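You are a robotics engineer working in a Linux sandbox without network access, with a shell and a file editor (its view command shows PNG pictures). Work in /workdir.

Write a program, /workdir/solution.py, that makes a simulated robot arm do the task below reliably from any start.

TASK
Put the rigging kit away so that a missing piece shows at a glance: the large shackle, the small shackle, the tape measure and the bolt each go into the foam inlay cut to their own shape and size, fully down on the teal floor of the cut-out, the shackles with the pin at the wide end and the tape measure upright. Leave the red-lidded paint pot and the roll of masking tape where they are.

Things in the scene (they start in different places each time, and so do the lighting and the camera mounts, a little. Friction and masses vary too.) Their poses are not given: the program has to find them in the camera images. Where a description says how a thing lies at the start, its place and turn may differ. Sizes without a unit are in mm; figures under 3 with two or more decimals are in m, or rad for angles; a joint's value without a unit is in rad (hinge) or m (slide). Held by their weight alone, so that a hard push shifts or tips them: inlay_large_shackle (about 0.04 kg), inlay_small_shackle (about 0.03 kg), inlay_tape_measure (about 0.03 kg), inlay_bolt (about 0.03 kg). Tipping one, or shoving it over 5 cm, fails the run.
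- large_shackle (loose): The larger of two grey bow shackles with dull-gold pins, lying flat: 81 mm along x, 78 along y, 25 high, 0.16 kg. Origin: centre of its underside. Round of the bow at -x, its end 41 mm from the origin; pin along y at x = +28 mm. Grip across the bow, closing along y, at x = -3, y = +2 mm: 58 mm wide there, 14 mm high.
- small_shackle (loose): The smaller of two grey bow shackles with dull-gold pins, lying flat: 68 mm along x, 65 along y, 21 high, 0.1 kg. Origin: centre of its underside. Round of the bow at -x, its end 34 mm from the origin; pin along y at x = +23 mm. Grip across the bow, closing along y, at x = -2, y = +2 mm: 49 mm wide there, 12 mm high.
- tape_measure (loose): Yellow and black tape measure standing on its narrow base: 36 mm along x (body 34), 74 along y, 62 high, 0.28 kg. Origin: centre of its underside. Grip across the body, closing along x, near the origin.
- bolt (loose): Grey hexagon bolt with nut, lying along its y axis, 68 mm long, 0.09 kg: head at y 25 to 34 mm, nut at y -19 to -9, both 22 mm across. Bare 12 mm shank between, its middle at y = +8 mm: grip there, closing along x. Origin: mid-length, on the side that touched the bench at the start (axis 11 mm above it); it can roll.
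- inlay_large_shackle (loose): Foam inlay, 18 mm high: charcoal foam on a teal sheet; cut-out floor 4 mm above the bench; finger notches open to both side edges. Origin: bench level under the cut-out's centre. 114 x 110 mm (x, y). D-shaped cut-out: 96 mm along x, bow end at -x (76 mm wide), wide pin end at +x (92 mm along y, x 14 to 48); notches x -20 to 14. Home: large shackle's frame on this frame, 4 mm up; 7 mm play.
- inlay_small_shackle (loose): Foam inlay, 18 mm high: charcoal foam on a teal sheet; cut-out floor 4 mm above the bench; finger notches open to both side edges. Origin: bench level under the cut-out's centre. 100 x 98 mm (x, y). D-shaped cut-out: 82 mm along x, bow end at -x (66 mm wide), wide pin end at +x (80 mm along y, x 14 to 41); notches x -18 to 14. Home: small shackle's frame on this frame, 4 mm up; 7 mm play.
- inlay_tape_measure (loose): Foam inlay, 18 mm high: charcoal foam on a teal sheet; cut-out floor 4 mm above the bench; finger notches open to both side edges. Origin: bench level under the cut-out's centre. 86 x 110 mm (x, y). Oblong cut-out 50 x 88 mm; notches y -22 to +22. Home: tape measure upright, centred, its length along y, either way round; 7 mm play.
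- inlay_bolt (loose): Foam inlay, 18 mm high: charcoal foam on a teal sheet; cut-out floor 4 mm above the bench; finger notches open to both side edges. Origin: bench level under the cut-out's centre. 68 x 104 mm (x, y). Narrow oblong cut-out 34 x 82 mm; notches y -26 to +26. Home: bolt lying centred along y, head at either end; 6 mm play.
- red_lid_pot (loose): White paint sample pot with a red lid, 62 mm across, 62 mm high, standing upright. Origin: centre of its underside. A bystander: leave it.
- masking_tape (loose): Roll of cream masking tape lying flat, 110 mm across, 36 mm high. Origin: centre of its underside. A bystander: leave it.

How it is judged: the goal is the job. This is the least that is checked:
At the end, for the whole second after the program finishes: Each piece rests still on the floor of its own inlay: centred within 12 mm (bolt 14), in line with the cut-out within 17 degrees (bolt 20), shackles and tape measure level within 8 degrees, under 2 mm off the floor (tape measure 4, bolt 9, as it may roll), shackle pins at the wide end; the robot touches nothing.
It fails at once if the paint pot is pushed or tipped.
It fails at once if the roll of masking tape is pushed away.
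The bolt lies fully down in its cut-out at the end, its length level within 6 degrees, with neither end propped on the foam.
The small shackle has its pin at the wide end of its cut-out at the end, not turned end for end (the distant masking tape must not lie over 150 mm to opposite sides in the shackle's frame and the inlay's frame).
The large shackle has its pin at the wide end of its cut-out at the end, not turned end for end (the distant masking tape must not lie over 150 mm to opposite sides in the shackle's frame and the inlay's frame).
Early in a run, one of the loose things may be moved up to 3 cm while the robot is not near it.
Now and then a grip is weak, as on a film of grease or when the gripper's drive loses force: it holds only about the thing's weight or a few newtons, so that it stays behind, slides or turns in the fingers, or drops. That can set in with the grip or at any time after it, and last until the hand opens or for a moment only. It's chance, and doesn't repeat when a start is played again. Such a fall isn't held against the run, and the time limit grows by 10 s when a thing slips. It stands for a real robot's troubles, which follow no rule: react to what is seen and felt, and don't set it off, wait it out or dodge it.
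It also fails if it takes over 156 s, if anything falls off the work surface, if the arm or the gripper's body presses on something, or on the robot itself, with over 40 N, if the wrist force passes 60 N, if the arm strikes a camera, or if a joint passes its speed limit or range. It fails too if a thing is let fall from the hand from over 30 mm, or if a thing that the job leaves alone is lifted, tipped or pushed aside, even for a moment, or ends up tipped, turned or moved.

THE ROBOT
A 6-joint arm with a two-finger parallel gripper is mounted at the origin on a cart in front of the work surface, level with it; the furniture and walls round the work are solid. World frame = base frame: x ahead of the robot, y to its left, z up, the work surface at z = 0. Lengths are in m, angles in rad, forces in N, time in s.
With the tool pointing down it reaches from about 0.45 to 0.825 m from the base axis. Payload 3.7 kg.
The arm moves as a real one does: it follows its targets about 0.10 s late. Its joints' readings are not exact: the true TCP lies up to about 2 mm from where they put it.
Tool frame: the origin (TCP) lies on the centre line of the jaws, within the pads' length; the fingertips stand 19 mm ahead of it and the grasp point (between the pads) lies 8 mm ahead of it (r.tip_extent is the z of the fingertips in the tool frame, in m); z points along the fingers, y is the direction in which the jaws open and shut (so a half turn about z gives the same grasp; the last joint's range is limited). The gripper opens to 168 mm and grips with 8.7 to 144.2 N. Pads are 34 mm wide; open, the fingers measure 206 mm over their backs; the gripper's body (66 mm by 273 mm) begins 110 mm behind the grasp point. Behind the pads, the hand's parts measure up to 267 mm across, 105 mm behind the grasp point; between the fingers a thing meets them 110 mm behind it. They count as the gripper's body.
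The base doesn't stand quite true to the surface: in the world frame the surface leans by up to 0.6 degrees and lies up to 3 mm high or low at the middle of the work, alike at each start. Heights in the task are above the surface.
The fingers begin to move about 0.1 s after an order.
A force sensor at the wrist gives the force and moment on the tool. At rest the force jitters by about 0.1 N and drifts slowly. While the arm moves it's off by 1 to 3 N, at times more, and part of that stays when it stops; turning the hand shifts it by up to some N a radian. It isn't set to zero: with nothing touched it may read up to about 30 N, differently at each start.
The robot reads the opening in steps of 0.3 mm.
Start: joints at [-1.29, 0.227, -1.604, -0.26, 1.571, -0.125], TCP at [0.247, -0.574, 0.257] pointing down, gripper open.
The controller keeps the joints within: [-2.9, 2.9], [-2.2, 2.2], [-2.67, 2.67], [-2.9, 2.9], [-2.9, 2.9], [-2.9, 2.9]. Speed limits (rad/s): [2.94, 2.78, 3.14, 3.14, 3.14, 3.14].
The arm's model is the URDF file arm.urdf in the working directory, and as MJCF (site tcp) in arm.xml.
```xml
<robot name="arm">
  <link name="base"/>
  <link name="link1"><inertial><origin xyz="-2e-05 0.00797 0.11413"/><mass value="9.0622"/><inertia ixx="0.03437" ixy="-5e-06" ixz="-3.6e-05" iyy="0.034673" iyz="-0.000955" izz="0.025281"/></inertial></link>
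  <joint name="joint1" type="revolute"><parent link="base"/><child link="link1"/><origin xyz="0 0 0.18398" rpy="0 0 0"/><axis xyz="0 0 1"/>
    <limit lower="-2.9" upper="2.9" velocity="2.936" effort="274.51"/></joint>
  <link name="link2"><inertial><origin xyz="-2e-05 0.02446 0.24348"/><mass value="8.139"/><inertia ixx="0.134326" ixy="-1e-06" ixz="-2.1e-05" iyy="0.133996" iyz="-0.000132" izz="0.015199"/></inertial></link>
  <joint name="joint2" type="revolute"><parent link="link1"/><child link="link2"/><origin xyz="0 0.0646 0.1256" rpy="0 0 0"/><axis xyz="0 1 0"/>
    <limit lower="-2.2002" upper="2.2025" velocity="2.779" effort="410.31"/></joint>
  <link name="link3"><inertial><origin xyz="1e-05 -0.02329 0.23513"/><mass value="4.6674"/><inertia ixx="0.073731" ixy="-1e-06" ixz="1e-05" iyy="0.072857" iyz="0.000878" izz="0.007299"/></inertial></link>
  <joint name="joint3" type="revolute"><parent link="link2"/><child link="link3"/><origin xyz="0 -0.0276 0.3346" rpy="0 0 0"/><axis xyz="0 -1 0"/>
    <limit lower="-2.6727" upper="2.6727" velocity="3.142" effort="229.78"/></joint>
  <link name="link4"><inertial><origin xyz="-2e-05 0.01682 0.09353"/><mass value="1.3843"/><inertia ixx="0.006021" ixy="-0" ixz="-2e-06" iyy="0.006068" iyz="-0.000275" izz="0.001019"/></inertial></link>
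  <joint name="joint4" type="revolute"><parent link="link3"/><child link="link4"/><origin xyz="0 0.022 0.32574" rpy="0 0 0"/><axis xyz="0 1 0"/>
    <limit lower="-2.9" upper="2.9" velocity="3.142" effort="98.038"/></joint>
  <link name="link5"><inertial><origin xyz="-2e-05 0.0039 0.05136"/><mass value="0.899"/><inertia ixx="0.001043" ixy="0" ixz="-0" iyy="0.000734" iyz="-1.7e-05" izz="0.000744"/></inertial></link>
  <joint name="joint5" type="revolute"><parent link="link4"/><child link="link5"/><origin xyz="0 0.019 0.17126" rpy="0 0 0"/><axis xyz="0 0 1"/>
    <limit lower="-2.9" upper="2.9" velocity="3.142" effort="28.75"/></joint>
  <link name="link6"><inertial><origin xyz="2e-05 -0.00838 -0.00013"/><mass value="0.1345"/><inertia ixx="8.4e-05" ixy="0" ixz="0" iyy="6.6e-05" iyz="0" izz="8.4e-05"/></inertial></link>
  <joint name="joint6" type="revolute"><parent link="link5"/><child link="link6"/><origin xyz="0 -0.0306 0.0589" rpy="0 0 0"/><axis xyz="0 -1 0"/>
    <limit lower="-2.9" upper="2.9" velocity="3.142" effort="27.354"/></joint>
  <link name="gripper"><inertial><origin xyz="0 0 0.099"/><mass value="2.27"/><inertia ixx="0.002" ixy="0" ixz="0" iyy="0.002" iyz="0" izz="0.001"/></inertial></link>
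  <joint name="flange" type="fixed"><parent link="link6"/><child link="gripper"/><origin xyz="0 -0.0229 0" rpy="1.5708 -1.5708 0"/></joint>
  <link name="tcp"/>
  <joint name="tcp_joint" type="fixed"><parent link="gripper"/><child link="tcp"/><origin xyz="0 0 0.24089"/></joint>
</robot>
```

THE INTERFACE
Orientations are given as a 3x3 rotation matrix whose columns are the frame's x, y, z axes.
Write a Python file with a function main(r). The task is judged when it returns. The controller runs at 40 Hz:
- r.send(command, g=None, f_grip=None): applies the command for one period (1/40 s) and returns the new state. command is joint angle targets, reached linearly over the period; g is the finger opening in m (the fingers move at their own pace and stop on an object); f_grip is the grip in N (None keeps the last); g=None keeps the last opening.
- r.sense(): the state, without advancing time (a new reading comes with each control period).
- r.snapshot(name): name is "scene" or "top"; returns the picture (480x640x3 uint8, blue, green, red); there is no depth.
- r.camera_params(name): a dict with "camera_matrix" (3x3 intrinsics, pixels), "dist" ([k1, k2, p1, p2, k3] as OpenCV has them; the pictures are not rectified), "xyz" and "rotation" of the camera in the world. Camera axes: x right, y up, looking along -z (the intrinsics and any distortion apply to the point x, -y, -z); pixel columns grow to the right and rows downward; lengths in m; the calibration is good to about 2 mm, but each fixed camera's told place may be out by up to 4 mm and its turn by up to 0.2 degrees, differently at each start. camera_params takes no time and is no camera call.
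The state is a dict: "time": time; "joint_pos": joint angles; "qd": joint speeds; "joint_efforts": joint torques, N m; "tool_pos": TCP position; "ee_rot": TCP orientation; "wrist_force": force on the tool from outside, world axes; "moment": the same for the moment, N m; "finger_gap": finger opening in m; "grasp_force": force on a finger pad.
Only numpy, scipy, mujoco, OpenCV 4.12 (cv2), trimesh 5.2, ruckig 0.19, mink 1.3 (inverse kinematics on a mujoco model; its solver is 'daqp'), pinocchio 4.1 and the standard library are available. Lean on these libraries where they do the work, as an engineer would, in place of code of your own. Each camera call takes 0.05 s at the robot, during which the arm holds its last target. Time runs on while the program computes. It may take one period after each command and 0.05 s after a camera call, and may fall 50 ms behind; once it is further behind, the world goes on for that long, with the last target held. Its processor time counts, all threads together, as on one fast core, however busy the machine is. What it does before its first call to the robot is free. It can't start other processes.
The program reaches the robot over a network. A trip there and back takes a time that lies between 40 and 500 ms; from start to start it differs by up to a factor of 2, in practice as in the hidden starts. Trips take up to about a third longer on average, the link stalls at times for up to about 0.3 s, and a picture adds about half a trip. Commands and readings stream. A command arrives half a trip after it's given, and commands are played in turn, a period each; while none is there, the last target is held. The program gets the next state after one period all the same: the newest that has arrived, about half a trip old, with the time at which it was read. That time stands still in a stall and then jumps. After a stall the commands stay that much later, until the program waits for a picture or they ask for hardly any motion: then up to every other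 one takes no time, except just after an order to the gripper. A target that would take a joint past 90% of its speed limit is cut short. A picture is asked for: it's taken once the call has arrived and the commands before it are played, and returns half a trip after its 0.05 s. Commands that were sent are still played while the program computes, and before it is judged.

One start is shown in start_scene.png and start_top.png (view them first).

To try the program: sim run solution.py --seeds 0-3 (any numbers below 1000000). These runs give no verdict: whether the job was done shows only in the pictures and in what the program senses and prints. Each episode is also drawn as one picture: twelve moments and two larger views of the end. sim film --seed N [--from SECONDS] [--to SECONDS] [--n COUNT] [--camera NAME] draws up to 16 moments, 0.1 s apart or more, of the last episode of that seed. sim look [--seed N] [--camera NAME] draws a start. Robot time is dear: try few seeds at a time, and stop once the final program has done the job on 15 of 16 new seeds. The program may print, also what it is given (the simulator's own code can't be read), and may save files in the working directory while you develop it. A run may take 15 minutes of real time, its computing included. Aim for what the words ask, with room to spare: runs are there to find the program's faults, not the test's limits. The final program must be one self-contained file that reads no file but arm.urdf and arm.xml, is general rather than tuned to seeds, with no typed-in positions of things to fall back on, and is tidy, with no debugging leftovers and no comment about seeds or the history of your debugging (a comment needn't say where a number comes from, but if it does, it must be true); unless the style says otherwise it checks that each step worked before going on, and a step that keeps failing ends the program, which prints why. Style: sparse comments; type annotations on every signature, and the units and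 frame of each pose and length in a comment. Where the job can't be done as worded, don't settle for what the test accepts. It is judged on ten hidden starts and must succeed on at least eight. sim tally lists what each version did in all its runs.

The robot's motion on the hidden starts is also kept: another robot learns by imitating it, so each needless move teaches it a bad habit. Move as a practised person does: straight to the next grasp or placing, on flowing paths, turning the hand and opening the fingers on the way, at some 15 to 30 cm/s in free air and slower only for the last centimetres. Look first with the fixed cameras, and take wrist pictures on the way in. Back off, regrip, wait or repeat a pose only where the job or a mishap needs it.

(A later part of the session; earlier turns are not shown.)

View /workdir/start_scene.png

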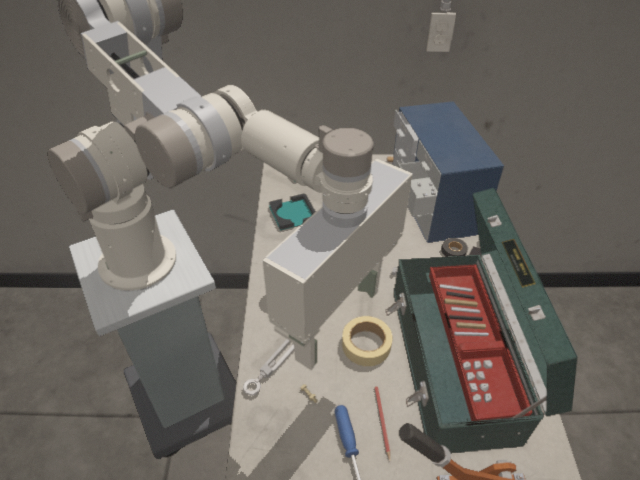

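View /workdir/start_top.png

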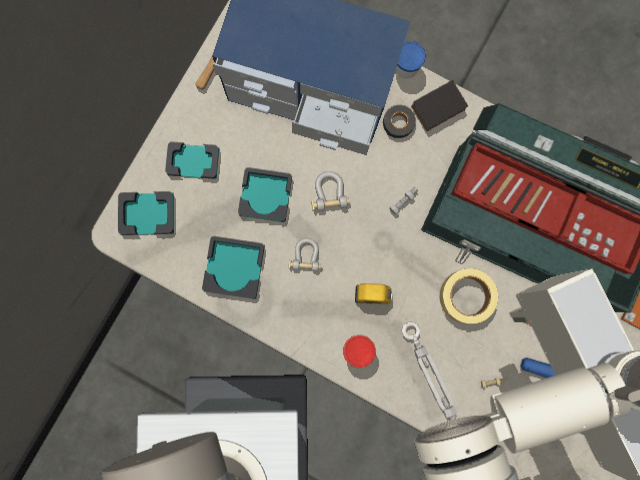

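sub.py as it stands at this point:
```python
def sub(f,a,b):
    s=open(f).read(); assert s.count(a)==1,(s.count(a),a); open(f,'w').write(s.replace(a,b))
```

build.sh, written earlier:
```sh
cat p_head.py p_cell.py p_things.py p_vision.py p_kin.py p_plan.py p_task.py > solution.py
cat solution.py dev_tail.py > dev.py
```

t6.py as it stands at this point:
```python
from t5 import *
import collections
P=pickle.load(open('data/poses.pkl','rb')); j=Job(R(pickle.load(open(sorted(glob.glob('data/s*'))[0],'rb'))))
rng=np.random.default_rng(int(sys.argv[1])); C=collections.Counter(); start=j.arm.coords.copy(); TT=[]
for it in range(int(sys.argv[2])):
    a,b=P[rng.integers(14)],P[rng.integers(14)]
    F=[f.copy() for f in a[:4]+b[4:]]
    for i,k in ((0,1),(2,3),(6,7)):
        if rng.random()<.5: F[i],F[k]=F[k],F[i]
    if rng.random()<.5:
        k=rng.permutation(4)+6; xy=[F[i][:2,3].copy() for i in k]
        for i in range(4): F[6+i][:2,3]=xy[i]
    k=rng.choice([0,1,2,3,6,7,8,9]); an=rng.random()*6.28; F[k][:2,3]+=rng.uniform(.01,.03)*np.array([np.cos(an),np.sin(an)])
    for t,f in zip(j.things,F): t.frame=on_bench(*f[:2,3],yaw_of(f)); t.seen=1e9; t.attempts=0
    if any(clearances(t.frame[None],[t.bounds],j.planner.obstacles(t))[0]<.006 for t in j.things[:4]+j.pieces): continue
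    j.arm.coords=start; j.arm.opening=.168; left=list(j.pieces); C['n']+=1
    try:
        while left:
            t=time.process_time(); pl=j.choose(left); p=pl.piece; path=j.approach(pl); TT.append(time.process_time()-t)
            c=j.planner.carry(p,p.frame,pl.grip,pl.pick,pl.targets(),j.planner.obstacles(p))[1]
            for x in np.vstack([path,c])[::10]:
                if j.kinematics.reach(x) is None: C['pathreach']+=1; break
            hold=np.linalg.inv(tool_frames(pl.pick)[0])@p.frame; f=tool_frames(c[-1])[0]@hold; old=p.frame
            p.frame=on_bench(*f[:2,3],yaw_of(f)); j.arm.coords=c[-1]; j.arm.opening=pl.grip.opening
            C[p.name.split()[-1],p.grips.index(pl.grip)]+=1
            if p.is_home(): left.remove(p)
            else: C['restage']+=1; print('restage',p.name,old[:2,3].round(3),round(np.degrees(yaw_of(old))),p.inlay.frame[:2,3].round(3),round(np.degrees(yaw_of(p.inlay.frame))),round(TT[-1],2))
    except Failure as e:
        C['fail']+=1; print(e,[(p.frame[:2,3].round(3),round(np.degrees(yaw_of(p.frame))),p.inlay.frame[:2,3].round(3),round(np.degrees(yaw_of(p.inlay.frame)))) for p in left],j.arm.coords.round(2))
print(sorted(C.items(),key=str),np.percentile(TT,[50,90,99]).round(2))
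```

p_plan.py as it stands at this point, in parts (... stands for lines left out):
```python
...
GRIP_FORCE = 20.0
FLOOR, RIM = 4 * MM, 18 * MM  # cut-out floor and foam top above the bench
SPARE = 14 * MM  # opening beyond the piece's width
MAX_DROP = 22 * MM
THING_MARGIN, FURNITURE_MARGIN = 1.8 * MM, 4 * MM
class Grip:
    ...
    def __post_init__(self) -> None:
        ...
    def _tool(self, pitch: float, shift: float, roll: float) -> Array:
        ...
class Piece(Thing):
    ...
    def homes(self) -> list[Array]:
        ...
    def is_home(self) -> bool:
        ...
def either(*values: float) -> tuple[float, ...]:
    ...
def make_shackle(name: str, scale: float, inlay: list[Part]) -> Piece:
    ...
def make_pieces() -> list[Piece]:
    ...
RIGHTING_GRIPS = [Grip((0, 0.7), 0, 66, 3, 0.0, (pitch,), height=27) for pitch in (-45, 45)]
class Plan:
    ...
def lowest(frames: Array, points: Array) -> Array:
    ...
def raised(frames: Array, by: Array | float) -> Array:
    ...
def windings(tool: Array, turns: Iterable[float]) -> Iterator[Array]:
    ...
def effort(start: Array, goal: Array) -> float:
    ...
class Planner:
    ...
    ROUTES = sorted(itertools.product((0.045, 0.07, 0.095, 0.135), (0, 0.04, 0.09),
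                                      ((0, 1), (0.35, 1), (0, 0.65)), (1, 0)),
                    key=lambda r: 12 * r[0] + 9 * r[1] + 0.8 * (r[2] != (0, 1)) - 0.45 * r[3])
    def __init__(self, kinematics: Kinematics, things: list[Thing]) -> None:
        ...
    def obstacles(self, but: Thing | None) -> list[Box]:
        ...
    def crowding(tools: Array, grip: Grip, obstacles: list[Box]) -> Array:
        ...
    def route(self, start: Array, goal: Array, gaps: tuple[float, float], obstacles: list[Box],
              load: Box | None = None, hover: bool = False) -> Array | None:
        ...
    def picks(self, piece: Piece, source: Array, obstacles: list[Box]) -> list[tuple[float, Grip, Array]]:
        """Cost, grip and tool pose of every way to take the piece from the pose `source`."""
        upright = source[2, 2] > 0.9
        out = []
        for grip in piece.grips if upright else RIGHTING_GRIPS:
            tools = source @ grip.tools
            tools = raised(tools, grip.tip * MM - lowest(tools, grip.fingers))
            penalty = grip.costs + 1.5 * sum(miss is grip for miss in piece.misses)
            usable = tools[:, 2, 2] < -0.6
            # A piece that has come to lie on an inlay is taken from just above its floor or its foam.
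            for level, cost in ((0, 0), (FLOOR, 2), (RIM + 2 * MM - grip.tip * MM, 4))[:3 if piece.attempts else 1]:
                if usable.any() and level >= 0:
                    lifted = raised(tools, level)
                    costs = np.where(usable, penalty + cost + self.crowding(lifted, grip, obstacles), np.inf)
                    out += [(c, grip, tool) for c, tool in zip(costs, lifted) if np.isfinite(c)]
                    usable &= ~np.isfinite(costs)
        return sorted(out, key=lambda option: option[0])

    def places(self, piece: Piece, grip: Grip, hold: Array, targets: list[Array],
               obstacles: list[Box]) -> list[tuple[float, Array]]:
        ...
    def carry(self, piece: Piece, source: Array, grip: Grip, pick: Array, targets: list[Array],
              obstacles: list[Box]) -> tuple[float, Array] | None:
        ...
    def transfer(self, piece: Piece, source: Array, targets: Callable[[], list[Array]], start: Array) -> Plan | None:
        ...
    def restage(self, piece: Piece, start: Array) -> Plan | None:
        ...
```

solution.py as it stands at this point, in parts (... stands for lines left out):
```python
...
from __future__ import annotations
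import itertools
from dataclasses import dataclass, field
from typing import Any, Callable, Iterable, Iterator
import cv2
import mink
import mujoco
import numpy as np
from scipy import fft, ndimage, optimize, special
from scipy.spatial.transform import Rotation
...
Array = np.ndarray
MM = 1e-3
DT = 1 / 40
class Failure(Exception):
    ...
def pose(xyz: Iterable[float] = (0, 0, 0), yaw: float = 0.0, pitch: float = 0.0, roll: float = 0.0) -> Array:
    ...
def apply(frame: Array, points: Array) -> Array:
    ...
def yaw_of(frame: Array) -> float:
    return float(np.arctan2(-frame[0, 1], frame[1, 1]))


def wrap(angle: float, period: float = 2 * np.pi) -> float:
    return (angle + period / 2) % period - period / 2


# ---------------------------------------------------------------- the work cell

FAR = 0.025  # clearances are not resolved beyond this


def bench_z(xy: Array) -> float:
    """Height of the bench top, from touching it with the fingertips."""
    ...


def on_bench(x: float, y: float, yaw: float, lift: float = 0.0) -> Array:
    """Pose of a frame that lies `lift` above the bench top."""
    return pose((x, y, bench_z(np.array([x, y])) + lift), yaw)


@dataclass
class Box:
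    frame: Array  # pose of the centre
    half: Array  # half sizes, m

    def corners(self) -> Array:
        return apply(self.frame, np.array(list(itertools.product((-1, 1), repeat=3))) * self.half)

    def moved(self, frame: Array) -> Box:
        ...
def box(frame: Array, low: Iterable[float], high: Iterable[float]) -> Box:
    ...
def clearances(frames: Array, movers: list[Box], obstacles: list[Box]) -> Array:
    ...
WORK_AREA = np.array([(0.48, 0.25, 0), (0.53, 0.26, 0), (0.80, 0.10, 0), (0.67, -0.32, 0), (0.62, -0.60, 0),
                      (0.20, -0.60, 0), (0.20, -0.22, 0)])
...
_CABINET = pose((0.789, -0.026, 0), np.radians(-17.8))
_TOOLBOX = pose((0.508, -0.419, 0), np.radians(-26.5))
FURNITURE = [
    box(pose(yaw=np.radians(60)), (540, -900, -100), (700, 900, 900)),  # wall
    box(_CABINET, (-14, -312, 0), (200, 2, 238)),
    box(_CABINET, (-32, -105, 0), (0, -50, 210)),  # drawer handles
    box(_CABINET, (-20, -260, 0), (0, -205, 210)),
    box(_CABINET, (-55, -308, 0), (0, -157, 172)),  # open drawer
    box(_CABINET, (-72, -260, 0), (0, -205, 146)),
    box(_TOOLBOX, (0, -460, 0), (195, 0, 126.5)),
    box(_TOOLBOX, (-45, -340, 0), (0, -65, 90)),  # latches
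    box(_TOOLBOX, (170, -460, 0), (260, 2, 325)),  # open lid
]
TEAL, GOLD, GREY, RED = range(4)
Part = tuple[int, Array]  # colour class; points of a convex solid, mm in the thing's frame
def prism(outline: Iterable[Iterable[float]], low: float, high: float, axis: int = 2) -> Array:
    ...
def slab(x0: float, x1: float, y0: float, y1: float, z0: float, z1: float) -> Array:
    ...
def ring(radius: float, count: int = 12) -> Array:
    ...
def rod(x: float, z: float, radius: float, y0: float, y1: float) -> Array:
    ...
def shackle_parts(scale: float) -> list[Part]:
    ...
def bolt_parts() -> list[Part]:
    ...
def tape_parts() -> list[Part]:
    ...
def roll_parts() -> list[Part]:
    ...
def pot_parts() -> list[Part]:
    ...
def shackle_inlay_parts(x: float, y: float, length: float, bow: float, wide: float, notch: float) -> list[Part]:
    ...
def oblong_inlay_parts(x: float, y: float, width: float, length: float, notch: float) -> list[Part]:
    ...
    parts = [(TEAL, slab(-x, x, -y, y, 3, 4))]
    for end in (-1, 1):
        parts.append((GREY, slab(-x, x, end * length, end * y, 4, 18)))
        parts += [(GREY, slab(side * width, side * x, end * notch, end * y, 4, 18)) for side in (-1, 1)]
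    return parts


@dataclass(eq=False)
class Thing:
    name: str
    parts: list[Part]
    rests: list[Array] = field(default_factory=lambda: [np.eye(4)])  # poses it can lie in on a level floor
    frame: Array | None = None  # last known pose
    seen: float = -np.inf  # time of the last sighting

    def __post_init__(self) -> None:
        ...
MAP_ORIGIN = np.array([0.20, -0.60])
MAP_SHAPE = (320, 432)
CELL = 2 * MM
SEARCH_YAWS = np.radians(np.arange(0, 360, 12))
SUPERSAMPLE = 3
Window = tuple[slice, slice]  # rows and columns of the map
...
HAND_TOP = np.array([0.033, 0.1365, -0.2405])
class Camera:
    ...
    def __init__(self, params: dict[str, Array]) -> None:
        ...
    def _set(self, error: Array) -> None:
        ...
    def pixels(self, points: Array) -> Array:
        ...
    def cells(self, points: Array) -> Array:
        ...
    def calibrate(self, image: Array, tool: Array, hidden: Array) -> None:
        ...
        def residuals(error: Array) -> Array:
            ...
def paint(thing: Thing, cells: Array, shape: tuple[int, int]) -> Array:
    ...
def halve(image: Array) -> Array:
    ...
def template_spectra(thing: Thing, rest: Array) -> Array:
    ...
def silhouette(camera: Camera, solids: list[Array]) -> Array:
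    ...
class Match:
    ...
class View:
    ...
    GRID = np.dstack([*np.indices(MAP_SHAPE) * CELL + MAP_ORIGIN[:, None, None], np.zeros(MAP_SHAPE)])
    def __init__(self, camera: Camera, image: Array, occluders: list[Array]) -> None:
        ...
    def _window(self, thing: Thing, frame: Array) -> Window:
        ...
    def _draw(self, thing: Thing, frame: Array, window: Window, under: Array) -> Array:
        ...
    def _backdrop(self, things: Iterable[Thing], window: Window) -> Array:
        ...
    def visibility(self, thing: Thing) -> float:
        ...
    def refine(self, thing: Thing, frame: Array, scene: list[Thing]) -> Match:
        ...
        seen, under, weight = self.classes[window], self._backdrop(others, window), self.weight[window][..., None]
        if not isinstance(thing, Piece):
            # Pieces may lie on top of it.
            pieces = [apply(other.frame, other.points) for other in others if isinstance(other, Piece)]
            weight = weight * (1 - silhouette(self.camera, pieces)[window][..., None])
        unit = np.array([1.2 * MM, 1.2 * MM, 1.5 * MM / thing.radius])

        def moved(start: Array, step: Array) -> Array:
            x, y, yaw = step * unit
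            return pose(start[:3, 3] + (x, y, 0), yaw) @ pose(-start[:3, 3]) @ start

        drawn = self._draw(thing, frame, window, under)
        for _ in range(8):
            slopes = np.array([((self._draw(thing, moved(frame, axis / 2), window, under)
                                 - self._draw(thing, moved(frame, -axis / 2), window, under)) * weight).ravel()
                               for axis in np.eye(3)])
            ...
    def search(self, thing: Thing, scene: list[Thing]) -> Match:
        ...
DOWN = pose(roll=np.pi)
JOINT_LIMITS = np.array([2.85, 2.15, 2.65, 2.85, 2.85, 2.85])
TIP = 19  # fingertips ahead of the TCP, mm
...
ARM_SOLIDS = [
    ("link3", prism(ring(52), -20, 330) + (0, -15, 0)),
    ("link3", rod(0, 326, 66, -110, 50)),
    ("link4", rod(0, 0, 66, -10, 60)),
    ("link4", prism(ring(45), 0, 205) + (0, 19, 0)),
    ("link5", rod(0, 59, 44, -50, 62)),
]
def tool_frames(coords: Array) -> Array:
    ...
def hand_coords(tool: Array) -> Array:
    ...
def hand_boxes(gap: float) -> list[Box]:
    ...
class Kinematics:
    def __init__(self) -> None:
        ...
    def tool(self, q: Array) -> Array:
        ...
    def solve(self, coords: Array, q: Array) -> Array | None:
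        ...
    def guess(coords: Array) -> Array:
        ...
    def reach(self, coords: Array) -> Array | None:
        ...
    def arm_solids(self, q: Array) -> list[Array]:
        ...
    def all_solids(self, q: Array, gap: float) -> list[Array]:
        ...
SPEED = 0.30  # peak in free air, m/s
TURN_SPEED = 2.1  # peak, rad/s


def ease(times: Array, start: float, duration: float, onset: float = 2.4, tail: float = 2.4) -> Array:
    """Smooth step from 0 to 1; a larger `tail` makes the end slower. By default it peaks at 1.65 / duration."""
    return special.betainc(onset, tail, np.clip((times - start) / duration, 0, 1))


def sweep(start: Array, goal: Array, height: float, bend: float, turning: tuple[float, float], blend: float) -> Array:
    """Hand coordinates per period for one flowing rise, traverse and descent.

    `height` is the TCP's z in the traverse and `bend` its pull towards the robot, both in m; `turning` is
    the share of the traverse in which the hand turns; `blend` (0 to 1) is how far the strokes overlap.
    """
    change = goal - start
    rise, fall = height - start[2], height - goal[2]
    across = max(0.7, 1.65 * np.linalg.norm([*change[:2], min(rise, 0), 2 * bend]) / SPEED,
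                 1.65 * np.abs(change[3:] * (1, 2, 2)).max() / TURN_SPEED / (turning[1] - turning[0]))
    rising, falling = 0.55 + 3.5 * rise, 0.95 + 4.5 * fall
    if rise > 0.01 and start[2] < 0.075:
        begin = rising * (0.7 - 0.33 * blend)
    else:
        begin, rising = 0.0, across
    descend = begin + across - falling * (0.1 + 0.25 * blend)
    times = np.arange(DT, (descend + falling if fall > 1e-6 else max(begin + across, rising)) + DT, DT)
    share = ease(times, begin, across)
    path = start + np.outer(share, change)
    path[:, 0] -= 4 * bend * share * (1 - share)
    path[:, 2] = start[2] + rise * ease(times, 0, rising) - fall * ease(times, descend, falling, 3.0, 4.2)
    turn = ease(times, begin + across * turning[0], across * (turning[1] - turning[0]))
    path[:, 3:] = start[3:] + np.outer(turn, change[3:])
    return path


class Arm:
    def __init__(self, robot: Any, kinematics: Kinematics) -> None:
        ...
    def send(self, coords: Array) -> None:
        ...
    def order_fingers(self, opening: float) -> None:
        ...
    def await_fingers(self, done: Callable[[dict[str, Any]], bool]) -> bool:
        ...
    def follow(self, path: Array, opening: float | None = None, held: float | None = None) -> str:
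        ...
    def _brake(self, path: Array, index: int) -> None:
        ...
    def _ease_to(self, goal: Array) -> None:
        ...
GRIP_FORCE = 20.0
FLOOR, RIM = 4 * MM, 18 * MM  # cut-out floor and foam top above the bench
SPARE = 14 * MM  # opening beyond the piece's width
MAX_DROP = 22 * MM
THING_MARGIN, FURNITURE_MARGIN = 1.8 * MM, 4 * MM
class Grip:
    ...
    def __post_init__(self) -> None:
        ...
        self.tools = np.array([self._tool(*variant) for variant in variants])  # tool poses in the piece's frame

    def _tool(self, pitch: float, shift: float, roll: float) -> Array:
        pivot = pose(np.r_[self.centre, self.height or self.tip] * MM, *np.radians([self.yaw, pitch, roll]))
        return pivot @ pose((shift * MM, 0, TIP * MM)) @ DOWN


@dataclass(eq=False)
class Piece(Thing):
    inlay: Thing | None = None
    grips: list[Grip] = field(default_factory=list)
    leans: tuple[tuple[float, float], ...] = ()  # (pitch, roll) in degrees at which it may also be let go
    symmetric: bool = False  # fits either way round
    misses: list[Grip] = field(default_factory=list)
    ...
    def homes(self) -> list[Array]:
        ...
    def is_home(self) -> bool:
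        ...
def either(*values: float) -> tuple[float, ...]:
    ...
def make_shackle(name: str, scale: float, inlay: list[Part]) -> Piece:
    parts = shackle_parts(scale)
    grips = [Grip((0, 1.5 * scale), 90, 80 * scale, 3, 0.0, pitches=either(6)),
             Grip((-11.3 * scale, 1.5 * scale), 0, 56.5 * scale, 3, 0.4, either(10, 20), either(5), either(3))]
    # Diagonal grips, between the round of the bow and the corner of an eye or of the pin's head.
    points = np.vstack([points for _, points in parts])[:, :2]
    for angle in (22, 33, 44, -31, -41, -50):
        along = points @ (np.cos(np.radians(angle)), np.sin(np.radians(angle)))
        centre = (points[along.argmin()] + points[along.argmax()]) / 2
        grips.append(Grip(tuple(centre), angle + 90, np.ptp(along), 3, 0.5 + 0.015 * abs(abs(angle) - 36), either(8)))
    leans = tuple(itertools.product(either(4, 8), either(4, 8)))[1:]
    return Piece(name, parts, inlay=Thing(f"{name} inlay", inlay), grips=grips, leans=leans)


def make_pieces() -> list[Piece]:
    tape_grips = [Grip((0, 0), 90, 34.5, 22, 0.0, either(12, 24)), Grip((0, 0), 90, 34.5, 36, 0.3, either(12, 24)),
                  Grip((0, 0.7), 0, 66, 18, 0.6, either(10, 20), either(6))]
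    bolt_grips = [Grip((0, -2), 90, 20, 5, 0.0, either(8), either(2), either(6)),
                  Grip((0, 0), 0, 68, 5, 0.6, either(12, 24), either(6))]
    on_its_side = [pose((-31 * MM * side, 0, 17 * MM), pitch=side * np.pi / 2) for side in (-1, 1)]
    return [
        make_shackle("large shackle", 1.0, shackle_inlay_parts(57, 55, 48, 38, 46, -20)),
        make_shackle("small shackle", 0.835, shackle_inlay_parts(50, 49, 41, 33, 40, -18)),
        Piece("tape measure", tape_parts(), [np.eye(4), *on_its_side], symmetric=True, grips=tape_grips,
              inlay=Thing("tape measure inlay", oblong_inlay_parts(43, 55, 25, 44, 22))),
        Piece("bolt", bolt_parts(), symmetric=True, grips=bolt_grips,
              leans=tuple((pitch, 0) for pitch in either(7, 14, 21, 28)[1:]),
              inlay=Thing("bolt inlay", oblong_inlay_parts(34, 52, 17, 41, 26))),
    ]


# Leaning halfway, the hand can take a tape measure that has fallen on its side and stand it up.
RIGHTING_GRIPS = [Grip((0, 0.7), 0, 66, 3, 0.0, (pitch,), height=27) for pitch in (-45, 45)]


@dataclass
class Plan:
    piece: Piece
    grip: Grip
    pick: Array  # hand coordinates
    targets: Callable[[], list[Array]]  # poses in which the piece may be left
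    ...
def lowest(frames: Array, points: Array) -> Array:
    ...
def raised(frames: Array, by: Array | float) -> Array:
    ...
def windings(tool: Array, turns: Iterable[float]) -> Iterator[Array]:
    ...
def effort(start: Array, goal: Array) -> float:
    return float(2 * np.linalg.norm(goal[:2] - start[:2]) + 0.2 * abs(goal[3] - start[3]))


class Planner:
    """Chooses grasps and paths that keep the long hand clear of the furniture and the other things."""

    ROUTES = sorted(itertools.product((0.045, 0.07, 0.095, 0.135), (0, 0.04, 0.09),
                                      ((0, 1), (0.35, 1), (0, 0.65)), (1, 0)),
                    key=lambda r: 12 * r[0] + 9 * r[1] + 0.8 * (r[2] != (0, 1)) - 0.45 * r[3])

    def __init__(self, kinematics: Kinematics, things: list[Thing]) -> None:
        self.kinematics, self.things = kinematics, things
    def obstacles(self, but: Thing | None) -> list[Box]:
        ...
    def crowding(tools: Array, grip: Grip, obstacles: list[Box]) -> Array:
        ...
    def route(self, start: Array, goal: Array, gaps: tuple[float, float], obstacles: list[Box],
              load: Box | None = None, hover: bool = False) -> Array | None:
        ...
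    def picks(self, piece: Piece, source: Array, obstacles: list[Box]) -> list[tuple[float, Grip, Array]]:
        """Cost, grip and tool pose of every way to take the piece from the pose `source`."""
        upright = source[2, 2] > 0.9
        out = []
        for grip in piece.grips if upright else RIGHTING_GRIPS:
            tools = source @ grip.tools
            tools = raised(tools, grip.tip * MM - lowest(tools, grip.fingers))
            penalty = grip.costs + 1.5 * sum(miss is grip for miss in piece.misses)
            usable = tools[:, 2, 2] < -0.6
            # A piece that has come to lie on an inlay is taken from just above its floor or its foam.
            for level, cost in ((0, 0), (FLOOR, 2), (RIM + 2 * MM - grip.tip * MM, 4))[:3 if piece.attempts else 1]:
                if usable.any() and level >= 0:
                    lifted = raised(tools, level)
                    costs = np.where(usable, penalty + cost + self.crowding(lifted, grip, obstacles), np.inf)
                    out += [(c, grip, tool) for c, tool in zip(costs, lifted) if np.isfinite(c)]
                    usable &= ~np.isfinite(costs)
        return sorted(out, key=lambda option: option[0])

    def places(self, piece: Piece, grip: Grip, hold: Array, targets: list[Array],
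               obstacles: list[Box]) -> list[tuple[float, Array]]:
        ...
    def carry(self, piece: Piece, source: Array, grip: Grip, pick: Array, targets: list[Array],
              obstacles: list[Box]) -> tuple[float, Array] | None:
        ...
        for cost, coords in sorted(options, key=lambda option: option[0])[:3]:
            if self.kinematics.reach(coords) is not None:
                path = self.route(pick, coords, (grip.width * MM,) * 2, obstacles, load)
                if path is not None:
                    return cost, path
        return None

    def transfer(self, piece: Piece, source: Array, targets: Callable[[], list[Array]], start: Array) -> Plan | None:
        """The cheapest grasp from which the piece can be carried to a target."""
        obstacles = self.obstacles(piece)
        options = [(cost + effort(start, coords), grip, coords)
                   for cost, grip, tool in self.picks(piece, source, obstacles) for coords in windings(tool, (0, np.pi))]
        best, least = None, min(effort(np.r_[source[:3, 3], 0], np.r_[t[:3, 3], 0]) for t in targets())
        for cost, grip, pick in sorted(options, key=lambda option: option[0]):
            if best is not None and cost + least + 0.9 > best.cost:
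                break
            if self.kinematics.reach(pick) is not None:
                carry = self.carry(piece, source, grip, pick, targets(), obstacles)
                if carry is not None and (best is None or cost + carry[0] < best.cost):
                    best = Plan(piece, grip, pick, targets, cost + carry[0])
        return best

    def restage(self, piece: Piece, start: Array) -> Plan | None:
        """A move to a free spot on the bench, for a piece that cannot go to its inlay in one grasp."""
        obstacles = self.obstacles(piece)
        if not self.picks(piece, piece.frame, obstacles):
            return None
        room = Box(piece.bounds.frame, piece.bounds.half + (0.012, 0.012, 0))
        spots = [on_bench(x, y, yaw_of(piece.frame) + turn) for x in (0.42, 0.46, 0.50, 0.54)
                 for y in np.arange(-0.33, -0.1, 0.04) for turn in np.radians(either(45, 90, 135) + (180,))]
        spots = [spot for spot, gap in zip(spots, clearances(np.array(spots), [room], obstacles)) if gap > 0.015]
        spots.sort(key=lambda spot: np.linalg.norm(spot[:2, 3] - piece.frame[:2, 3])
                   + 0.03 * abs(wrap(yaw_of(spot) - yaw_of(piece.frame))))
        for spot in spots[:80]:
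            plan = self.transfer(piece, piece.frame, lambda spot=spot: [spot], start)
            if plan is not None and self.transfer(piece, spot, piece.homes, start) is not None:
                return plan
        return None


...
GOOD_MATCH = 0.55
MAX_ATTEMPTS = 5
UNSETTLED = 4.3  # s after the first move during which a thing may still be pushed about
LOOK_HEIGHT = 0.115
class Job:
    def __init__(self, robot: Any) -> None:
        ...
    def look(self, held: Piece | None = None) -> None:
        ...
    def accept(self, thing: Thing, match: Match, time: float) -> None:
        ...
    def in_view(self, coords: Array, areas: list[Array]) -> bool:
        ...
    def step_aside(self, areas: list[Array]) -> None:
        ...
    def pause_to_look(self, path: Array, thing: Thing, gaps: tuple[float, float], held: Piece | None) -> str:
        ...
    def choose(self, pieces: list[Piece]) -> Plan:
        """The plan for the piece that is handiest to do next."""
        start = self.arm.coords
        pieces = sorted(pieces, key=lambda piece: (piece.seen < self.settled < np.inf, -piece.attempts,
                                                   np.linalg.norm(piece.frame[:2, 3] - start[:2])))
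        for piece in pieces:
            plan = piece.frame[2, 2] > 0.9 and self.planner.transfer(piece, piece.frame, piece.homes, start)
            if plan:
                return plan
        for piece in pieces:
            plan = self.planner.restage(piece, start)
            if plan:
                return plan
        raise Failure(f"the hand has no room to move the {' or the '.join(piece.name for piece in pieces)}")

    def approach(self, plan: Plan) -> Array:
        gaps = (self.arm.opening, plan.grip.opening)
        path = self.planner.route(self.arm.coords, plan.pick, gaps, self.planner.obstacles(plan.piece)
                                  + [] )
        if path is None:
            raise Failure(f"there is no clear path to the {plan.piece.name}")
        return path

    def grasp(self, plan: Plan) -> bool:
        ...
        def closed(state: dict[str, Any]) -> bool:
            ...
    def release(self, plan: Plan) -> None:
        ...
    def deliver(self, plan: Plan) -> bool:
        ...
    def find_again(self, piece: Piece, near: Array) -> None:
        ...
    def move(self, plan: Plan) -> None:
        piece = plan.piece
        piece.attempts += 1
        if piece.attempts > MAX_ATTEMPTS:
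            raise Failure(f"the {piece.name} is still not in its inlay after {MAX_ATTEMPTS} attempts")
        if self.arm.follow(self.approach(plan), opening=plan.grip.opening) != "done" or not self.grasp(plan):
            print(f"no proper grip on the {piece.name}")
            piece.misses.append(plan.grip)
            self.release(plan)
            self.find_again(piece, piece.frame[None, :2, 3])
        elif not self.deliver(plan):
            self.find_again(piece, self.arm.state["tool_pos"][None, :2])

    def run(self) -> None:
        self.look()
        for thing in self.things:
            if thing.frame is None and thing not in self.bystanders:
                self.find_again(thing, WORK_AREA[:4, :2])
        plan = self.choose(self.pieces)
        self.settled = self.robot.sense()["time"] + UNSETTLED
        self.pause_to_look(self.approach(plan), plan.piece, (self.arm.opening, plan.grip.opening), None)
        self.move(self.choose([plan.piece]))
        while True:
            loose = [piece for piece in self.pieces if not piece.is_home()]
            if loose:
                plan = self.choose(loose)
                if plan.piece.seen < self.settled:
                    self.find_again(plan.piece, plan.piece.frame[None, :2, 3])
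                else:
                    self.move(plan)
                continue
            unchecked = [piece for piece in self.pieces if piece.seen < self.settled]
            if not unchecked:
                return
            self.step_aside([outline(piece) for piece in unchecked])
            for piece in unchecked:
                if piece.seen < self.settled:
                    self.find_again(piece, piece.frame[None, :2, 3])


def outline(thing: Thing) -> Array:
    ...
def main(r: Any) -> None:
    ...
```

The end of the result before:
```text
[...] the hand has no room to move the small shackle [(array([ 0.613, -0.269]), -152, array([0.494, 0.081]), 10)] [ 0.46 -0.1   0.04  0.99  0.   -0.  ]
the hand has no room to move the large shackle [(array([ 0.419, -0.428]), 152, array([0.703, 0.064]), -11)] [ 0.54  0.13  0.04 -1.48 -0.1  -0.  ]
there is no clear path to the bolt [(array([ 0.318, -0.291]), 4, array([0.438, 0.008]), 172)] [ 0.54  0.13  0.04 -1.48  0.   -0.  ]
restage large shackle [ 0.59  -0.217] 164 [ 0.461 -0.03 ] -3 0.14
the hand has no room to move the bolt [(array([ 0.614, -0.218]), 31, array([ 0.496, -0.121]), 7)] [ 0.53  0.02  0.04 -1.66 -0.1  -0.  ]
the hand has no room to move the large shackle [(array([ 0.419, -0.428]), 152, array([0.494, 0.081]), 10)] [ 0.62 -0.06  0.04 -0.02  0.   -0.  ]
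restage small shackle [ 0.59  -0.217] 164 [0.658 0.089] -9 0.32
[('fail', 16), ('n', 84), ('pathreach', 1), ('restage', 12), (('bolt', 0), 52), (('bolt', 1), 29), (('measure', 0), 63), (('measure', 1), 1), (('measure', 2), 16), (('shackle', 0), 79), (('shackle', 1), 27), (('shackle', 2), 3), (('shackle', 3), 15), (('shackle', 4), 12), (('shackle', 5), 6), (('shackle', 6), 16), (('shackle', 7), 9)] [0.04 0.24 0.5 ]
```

```bash
cd /workdir; python - <<'E'
from sub import sub
s=open('p_plan.py').read()
i=s.index('@dataclass\nclass Grip'); j=s.index('@dataclass(eq=False)\nclass Piece')
s=s[:i]+'''@dataclass
class Grip:
    """A way to hold a piece. Lengths in mm, angles in degrees, in the piece's frame."""

    centre: tuple[float, float, float]  # midway between the contacts
    yaw: float  # 0 closes along y, 90 along x
    width: float
    tip: float  # height of the fingers' lowest corner
    cost: float
    pitches: tuple[float, ...] = (0,)  # leans about the closing direction
    rolls: tuple[float, ...] = (0,)  # leans across it

    def __post_init__(self) -> None:
        self.opening = self.width * MM + SPARE
        self.fingers = np.vstack([b.corners() for b in hand_boxes(self.opening)[:2]])
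        variants = list(itertools.product(self.pitches, self.rolls))
        self.costs = self.cost + np.abs(variants) @ (0.03, 0.4)
        self.tools = np.array([self._tool(*np.radians(variant)) for variant in variants])  # in the piece's frame

    def _tool(self, pitch: float, roll: float) -> Array:
        """The further the hand leans, the nearer the contact has to be to the pad's low corner."""
        room, sine, cosine = self.centre[2] - self.tip, abs(np.sin(pitch)) + 1e-9, np.cos(pitch)
        from_corner = np.clip((room - 2.5 * cosine) / sine, 3.5, 17)
        above_tip = (room - from_corner * sine) / cosine
        offset = np.array([-np.sign(pitch) * (17 - from_corner), 0, TIP - above_tip])
        return pose(np.array(self.centre) * MM, np.radians(self.yaw), pitch, roll) @ pose(offset * MM) @ DOWN


'''+s[j:]
i=s.index('    grips = [Grip((0, 1.5'); j=s.index('    leans = tuple(itertools')
s=s[:i]+'''    bow, pin = np.array([-11.3, 1.5, 8.7]) * scale, np.array([28, 0, 12.5]) * scale
    grips = [Grip((0, 1.5 * scale, 12.5 * scale), 90, 80 * scale, 3, 0.0, either(5)),
             Grip(bow, 0, 56.5 * scale, 3, 0.4, either(10, 20, 32), either(3)),
             Grip(pin, 0, 77.5 * scale, 3, 0.9, either(10, 20, 32, 44))]
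    # Diagonal grips, between the round of the bow and the corner of an eye or of the pin's head.
    points = np.vstack([points for _, points in parts])[:, :2]
    for angle, pitches in ((22, (6,)), (32, (8, 16, 28)), (44, (6,)), (-30, (6,)), (-39, (8, 16, 28)), (-49, (6,))):
        along = points @ (np.cos(np.radians(angle)), np.sin(np.radians(angle)))
        x, y = (points[along.argmin()] + points[along.argmax()]) / 2
        grips.append(Grip((x, y, bow[2]), angle + 90, np.ptp(along), 3, 0.8 - 0.1 * len(pitches), either(*pitches)))
'''+s[j:]
i=s.index('    tape_grips ='); j=s.index('    on_its_side')
s=s[:i]+'''    tape_grips = [Grip((0, 0, 38), 90, 34.5, 22, 0.0, either(12, 24, 36)),
                  Grip((0, 0.7, 27), 0, 66, 18, 0.6, either(10, 20, 32, 45))]
    bolt_grips = [Grip((0, -2, 11), 90, 20, 5, 0.0, either(8), either(6)),
                  Grip((0, 0, 10), 0, 68, 4, 0.6, either(12, 24, 36))]
'''+s[j:]
i=s.index('# Leaning halfway'); j=s.index('@dataclass\nclass Plan:')
s=s[:i]+s[j:]
open('p_plan.py','w').write(s)
sub('p_plan.py','''        upright = source[2, 2] > 0.9
        out = []
        for grip in piece.grips if upright else RIGHTING_GRIPS:
            tools = source @ grip.tools
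            tools = raised(tools, grip.tip * MM - lowest(tools, grip.fingers))
''','''        out = []
        for grip in piece.grips:
            # A piece on its side is taken with the hand leaning halfway, so that it can be stood up.
            tools, tip = source @ grip.tools, (grip.tip if source[2, 2] > 0.9 else 3) * MM
            tools = raised(tools, tip - lowest(tools, grip.fingers))
''')
sub('p_plan.py','RIM + 2 * MM - grip.tip * MM','RIM + 2 * MM - tip')
sub('p_plan.py','''(0.045, 0.07, 0.095, 0.135), (0, 0.04, 0.09),''','''(0.045, 0.07, 0.095, 0.14), (0, -0.035, 0.04, 0.09, 0.14),''')
sub('p_plan.py','9 * r[1]','9 * abs(r[1])')
sub('p_plan.py','''    pick: Array  # hand coordinates
''','''    approach: Array  # hand coordinates per period, ending at the grasp
''')
sub('p_plan.py','''start: Array) -> Plan | None:
        """The cheapest grasp from which the piece can be carried to a target."""
''','''start: Array,
                 gap: float) -> Plan | None:
        """The cheapest grasp from which the piece can be carried to a target; the hand begins at `start`."""
''')
sub('p_plan.py','''                    best = Plan(piece, grip, pick, targets, cost + carry[0])
''','''                    approach = self.route(start, pick, (gap, grip.opening), obstacles, target=piece)
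                    if approach is not None:
                        best = Plan(piece, grip, approach, targets, cost + carry[0])
''')
sub('p_plan.py',', target=piece','')
sub('p_plan.py','def restage(self, piece: Piece, start: Array)','def restage(self, piece: Piece, start: Array, gap: float)')
sub('p_plan.py','''[spot for spot, gap in zip(spots, clearances(np.array(spots), [room], obstacles)) if gap > 0.015]''','''list(itertools.compress(spots, clearances(np.array(spots), [room], obstacles) > 0.015))''')
sub('p_plan.py','[spot], start)','[spot], start, gap)')
sub('p_plan.py','piece.homes, start)','piece.homes, start, gap)')
sub('p_kin.py','''    path[:, 0] -= 4 * bend * share * (1 - share)
''','''    path[:, :2] *= (1 - 4 * bend * share * (1 - share) / np.hypot(*path[:, :2].T))[:, None]
''')
sub('p_task.py','''        start = self.arm.coords
''','''        start, gap = self.arm.coords, self.arm.opening
''')
sub('p_task.py','piece.homes, start)','piece.homes, start, gap)')
sub('p_task.py','restage(piece, start)','restage(piece, start, gap)')
s=open('p_task.py').read()
i=s.index('    def approach'); j=s.index('    def grasp'); s=s[:i]+s[j:]
s=s.replace('self.approach(plan)','plan.approach').replace('plan.pick','plan.approach[-1]')
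open('p_task.py','w').write(s)
s=open('t6.py').read().replace('j.approach(pl)','pl.approach').replace('pl.pick','pl.approach[-1]'); open('t6.py','w').write(s)
exec(open('solution.py').read().split('# ---------------------------------------------------------------- the work')[0])
E
sh build.sh; python - <<'E'
from solution import *
g=make_pieces()[1].grips[1]
for t in g.tools[::3]:
    P=apply(t,g.fingers); k=P[:,2].argmin(); print((P[k]*1e3).round(1),t[:3,2].round(2))
E
export OMP_NUM_THREADS=1; for i in 1 2 3; do python t6.py $i 100 > data/o$i.txt 2>&1 & done; wait; cat data/o?.txt
```

```text
[-26.4  50.8   3. ] [ 0. -0. -1.]
[ 0.4 50.8  3. ] [-0.17 -0.   -0.98]
[-5.  50.8  3. ] [-0.34 -0.   -0.94]
[-7.3 50.8  3. ] [-0.53 -0.   -0.85]
[-19.2  50.8   3. ] [ 0.17 -0.   -0.98]
[-13.8  50.8   3. ] [ 0.34 -0.   -0.94]
[-11.5  50.8   3. ] [ 0.53 -0.   -0.85]
Traceback (most recent call last):
  File "/workdir/t6.py", line 25, in <module>
    C[p.name.split()[-1],p.grips.index(pl.grip)]+=1
                         ~~~~~~~~~~~~~^^^^^^^^^
  File "<string>", line 18, in __eq__
ValueError: The truth value of an array with more than one element is ambiguous. Use a.any() or a.all()
Traceback (most recent call last):
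  File "/workdir/t6.py", line 25, in <module>
    C[p.name.split()[-1],p.grips.index(pl.grip)]+=1
                         ~~~~~~~~~~~~~^^^^^^^^^
  File "<string>", line 18, in __eq__
ValueError: The truth value of an array with more than one element is ambiguous. Use a.any() or a.all()
Traceback (most recent call last):
  File "/workdir/t6.py", line 25, in <module>
    C[p.name.split()[-1],p.grips.index(pl.grip)]+=1
                         ~~~~~~~~~~~~~^^^^^^^^^
  File "<string>", line 18, in __eq__
ValueError: The truth value of an array with more than one element is ambiguous. Use a.any() or a.all()
```

```bash
cd /workdir; python - <<'E'
from sub import sub
sub('p_plan.py','@dataclass\nclass Grip','@dataclass(eq=False)\nclass Grip')
sub('p_plan.py','sum(miss is grip for miss in piece.misses)','piece.misses.count(grip)')
E
sh build.sh; export OMP_NUM_THREADS=1; for i in 1 2 3; do python t6.py $i 100 > data/o$i.txt 2>&1 & done; wait; cat data/o?.txt
```

```text
restage large shackle [ 0.454 -0.358] 147 [0.662 0.09 ] 8 0.2
the hand has no room to move the bolt [(array([ 0.522, -0.342]), 12, array([0.493, 0.118]), -5)] [ 0.66  0.09  0.04  1.71  0.   -0.  ]
restage large shackle [ 0.59  -0.217] 164 [0.544 0.13 ] 5 0.16
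restage large shackle [ 0.612 -0.246] 151 [0.703 0.064] -11 0.39
the hand has no room to move the bolt [(array([ 0.522, -0.342]), 12, array([0.492, 0.111]), 7)] [ 0.6  -0.07  0.05 -1.43 -0.42 -0.  ]
restage large shackle [ 0.59  -0.217] 164 [ 0.433 -0.063] -7 0.14
the hand has no room to move the bolt [(array([ 0.522, -0.342]), 12, array([ 0.622, -0.083]), 168)] [ 0.44  0.01  0.05 -1.7   0.    0.  ]
the hand has no room to move the large shackle [(array([ 0.419, -0.428]), 152, array([0.562, 0.145]), -9)] [ 0.43 -0.04  0.04 -1.7  -0.09  0.  ]
restage large shackle [ 0.59  -0.217] 164 [0.692 0.077] 10 0.33
the hand has no room to move the tape measure [(array([ 0.39 , -0.314]), -6, array([ 0.65 , -0.138]), 6)] [ 0.63  0.05  0.03  1.57  0.   -0.  ]
the hand has no room to move the large shackle [(array([ 0.419, -0.428]), 152, array([0.499, 0.099]), -10)] [ 0.44 -0.07  0.04  1.44  0.09 -0.  ]
the hand has no room to move the tape measure [(array([ 0.379, -0.31 ]), -3, array([ 0.659, -0.113]), 6)] [ 0.62  0.04  0.04  0.    0.   -0.  ]
restage small shackle [ 0.59  -0.217] 164 [0.515 0.122] 6 0.14
the hand has no room to move the tape measure [(array([ 0.385, -0.318]), 55, array([ 0.659, -0.113]), 6)] [ 0.52  0.14  0.04  0.74  0.   -0.  ]
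the hand has no room to move the bolt [(array([ 0.522, -0.342]), 12, array([0.642, 0.098]), -3)] [ 0.62 -0.07  0.05 -1.58 -0.63 -0.  ]
the hand has no room to move the tape measure [(array([ 0.419, -0.428]), -3, array([ 0.659, -0.113]), 6)] [ 0.48 -0.02  0.04 -1.76 -0.09  0.  ]
the hand has no room to move the large shackle [(array([ 0.419, -0.428]), 152, array([ 0.437, -0.069]), -8)] [ 0.64  0.1   0.05 -0.06 -0.37 -0.  ]
the hand has no room to move the bolt [(array([ 0.522, -0.342]), 12, array([0.438, 0.008]), 172)] [ 0.62 -0.08  0.04 -0.2   0.   -0.  ]
restage large shackle [ 0.612 -0.246] 151 [0.499 0.099] -10 0.1
restage large shackle [ 0.629 -0.36 ] -174 [0.682 0.04 ] 2 0.4
[('fail', 12), ('n', 78), ('pathreach', 2), ('restage', 8), (('bolt', 0), 48), (('bolt', 1), 25), (('measure', 0), 52), (('measure', 1), 22), (('shackle', 0), 87), (('shackle', 1), 12), (('shackle', 2), 11), (('shackle', 3), 5), (('shackle', 4), 13), (('shackle', 5), 6), (('shackle', 6), 2), (('shackle', 7), 18), (('shackle', 8), 7)] [0.04 0.16 0.46]
the hand has no room to move the tape measure [(array([ 0.386, -0.307]), 3, array([ 0.659, -0.113]), 6)] [ 0.51 -0.03  0.04 -0.19  0.   -0.  ]
the hand has no room to move the tape measure [(array([ 0.485, -0.292]), -6, array([ 0.659, -0.113]), 6)] [ 0.52  0.15  0.04  1.42  0.   -0.  ]
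restage large shackle [ 0.612 -0.246] 151 [0.654 0.071] -3 0.27
restage small shackle [ 0.59  -0.217] 164 [0.652 0.065] -9 0.2
the hand has no room to move the tape measure [(array([ 0.612, -0.246]), 24, array([ 0.659, -0.113]), 6)] [ 0.63  0.05  0.04  0.    0.   -0.  ]
restage small shackle [ 0.606 -0.218] 151 [ 0.433 -0.047] -7 0.08
the hand has no room to move the bolt [(array([ 0.522, -0.342]), 12, array([ 0.647, -0.061]), 170)] [ 0.45 -0.04  0.05 -1.46  0.   -0.  ]
the hand has no room to move the bolt [(array([ 0.522, -0.342]), 12, array([0.614, 0.121]), 0)] [ 0.69 -0.02  0.05 -1.67 -0.42 -0.  ]
the hand has no room to move the bolt [(array([ 0.522, -0.342]), 12, array([ 0.659, -0.113]), 6)] [ 0.48 -0.02  0.04 -1.76  0.   -0.  ]
the hand has no room to move the large shackle [(array([ 0.419, -0.428]), 152, array([ 0.459, -0.087]), -2)] [ 0.64 -0.05  0.04 -0.02  0.   -0.  ]
the hand has no room to move the small shackle [(array([ 0.628, -0.257]), -152, array([ 0.459, -0.087]), -2)] [ 0.62 -0.06  0.05 -0.02 -0.17 -0.  ]
restage large shackle [ 0.59  -0.217] 164 [ 0.452 -0.025] -6 0.11
the hand has no room to move the bolt [(array([ 0.522, -0.342]), 12, array([0.498, 0.11 ]), -4)] [ 0.63 -0.06  0.05 -1.4  -0.63 -0.  ]
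the hand has no room to move the tape measure [(array([ 0.612, -0.246]), 24, array([0.562, 0.149]), 174)] [ 0.69  0.07  0.04 -1.75  0.   -0.  ]
the hand has no room to move the tape measure [(array([ 0.53 , -0.196]), 33, array([ 0.659, -0.113]), 6)] [ 0.64  0.06  0.03 -1.57  0.   -0.  ]
restage bolt [ 0.59  -0.217] 17 [ 0.659 -0.113] 6 0.47
restage large shackle [ 0.627 -0.28 ] -152 [ 0.639 -0.077] -5 0.19
restage small shackle [ 0.59  -0.217] 164 [ 0.433 -0.047] -7 0.13
restage small shackle [ 0.626 -0.22 ] -157 [0.639 0.091] -8 0.25
the hand has no room to move the tape measure [(array([ 0.613, -0.269]), 3, array([ 0.659, -0.113]), 6)] [ 0.52  0.14  0.04 -2.4   0.   -0.  ]
restage small shackle [ 0.59  -0.217] 164 [0.703 0.064] -11 0.58
restage large shackle [ 0.614 -0.218] 163 [0.692 0.077] 10 0.27
restage large shackle [ 0.627 -0.237] 151 [0.703 0.064] -11 0.73
restage large shackle [ 0.612 -0.246] 151 [ 0.469 -0.041] -10 0.09
[('fail', 12), ('n', 81), ('restage', 12), (('bolt', 0), 46), (('bolt', 1), 32), (('measure', 0), 46), (('measure', 1), 29), (('shackle', 0), 82), (('shackle', 1), 17), (('shackle', 2), 17), (('shackle', 3), 6), (('shackle', 4), 12), (('shackle', 5), 8), (('shackle', 6), 1), (('shackle', 7), 22), (('shackle', 8), 6)] [0.04 0.14 0.47]
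restage large shackle [ 0.59  -0.217] 164 [ 0.639 -0.077] -5 0.45
restage large shackle [ 0.582 -0.208] 164 [0.694 0.072] -10 0.47
restage bolt [ 0.613 -0.269] 7 [ 0.659 -0.113] 6 0.43
restage large shackle [ 0.621 -0.195] 163 [0.654 0.071] -3 0.35
restage large shackle [ 0.59  -0.217] 164 [0.688 0.051] -11 0.24
restage large shackle [ 0.568 -0.286] 151 [0.703 0.064] -11 0.28
the hand has no room to move the large shackle [(array([ 0.419, -0.428]), 152, array([ 0.547, -0.055]), 1)] [ 0.68 -0.02  0.05 -0.1  -0.37 -0.  ]
restage small shackle [ 0.59  -0.217] 164 [0.654 0.071] -3 0.29
the hand has no room to move the bolt [(array([ 0.522, -0.342]), 12, array([ 0.632, -0.067]), 170)] [ 0.45 -0.04  0.05 -1.46  0.   -0.  ]
restage small shackle [ 0.612 -0.246] 151 [ 0.484 -0.021] -11 0.09
restage small shackle [ 0.59  -0.217] 164 [0.633 0.085] 8 0.17
restage small shackle [ 0.59  -0.217] 164 [0.525 0.021] -5 0.11
restage small shackle [ 0.568 -0.286] 151 [0.682 0.04 ] 2 0.24
the hand has no room to move the tape measure [(array([ 0.613, -0.269]), 3, array([ 0.659, -0.113]), 6)] [ 0.52  0.12  0.04 -2.57 -0.1  -0.  ]
restage large shackle [ 0.612 -0.246] 151 [ 0.521 -0.057] 1 0.09
the hand has no room to move the tape measure [(array([ 0.612, -0.246]), 24, array([0.642, 0.098]), -3)] [ 0.62 -0.06  0.04 -0.01 -0.12 -0.  ]
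restage large shackle [ 0.59  -0.217] 164 [ 0.452 -0.025] -6 0.13
the hand has no room to move the large shackle [(array([ 0.419, -0.428]), 152, array([0.703, 0.064]), -11)] [ 0.54  0.13  0.04 -1.48 -0.09 -0.  ]
restage large shackle [ 0.59  -0.217] 164 [ 0.461 -0.03 ] -3 0.1
the hand has no room to move the bolt [(array([ 0.614, -0.218]), 31, array([ 0.496, -0.121]), 7)] [ 0.56  0.02  0.04 -0.09  0.17 -0.  ]
the hand has no room to move the large shackle [(array([ 0.419, -0.428]), 152, array([0.494, 0.081]), 10)] [ 0.62 -0.06  0.04 -0.02  0.   -0.  ]
restage small shackle [ 0.59  -0.217] 164 [0.658 0.089] -9 0.28
[('fail', 7), ('n', 84), ('pathreach', 1), ('restage', 15), (('bolt', 0), 56), (('bolt', 1), 27), (('measure', 0), 65), (('measure', 1), 17), (('shackle', 0), 81), (('shackle', 1), 23), (('shackle', 2), 8), (('shackle', 3), 2), (('shackle', 4), 20), (('shackle', 5), 10), (('shackle', 6), 1), (('shackle', 7), 23), (('shackle', 8), 11)] [0.03 0.17 0.46]
```

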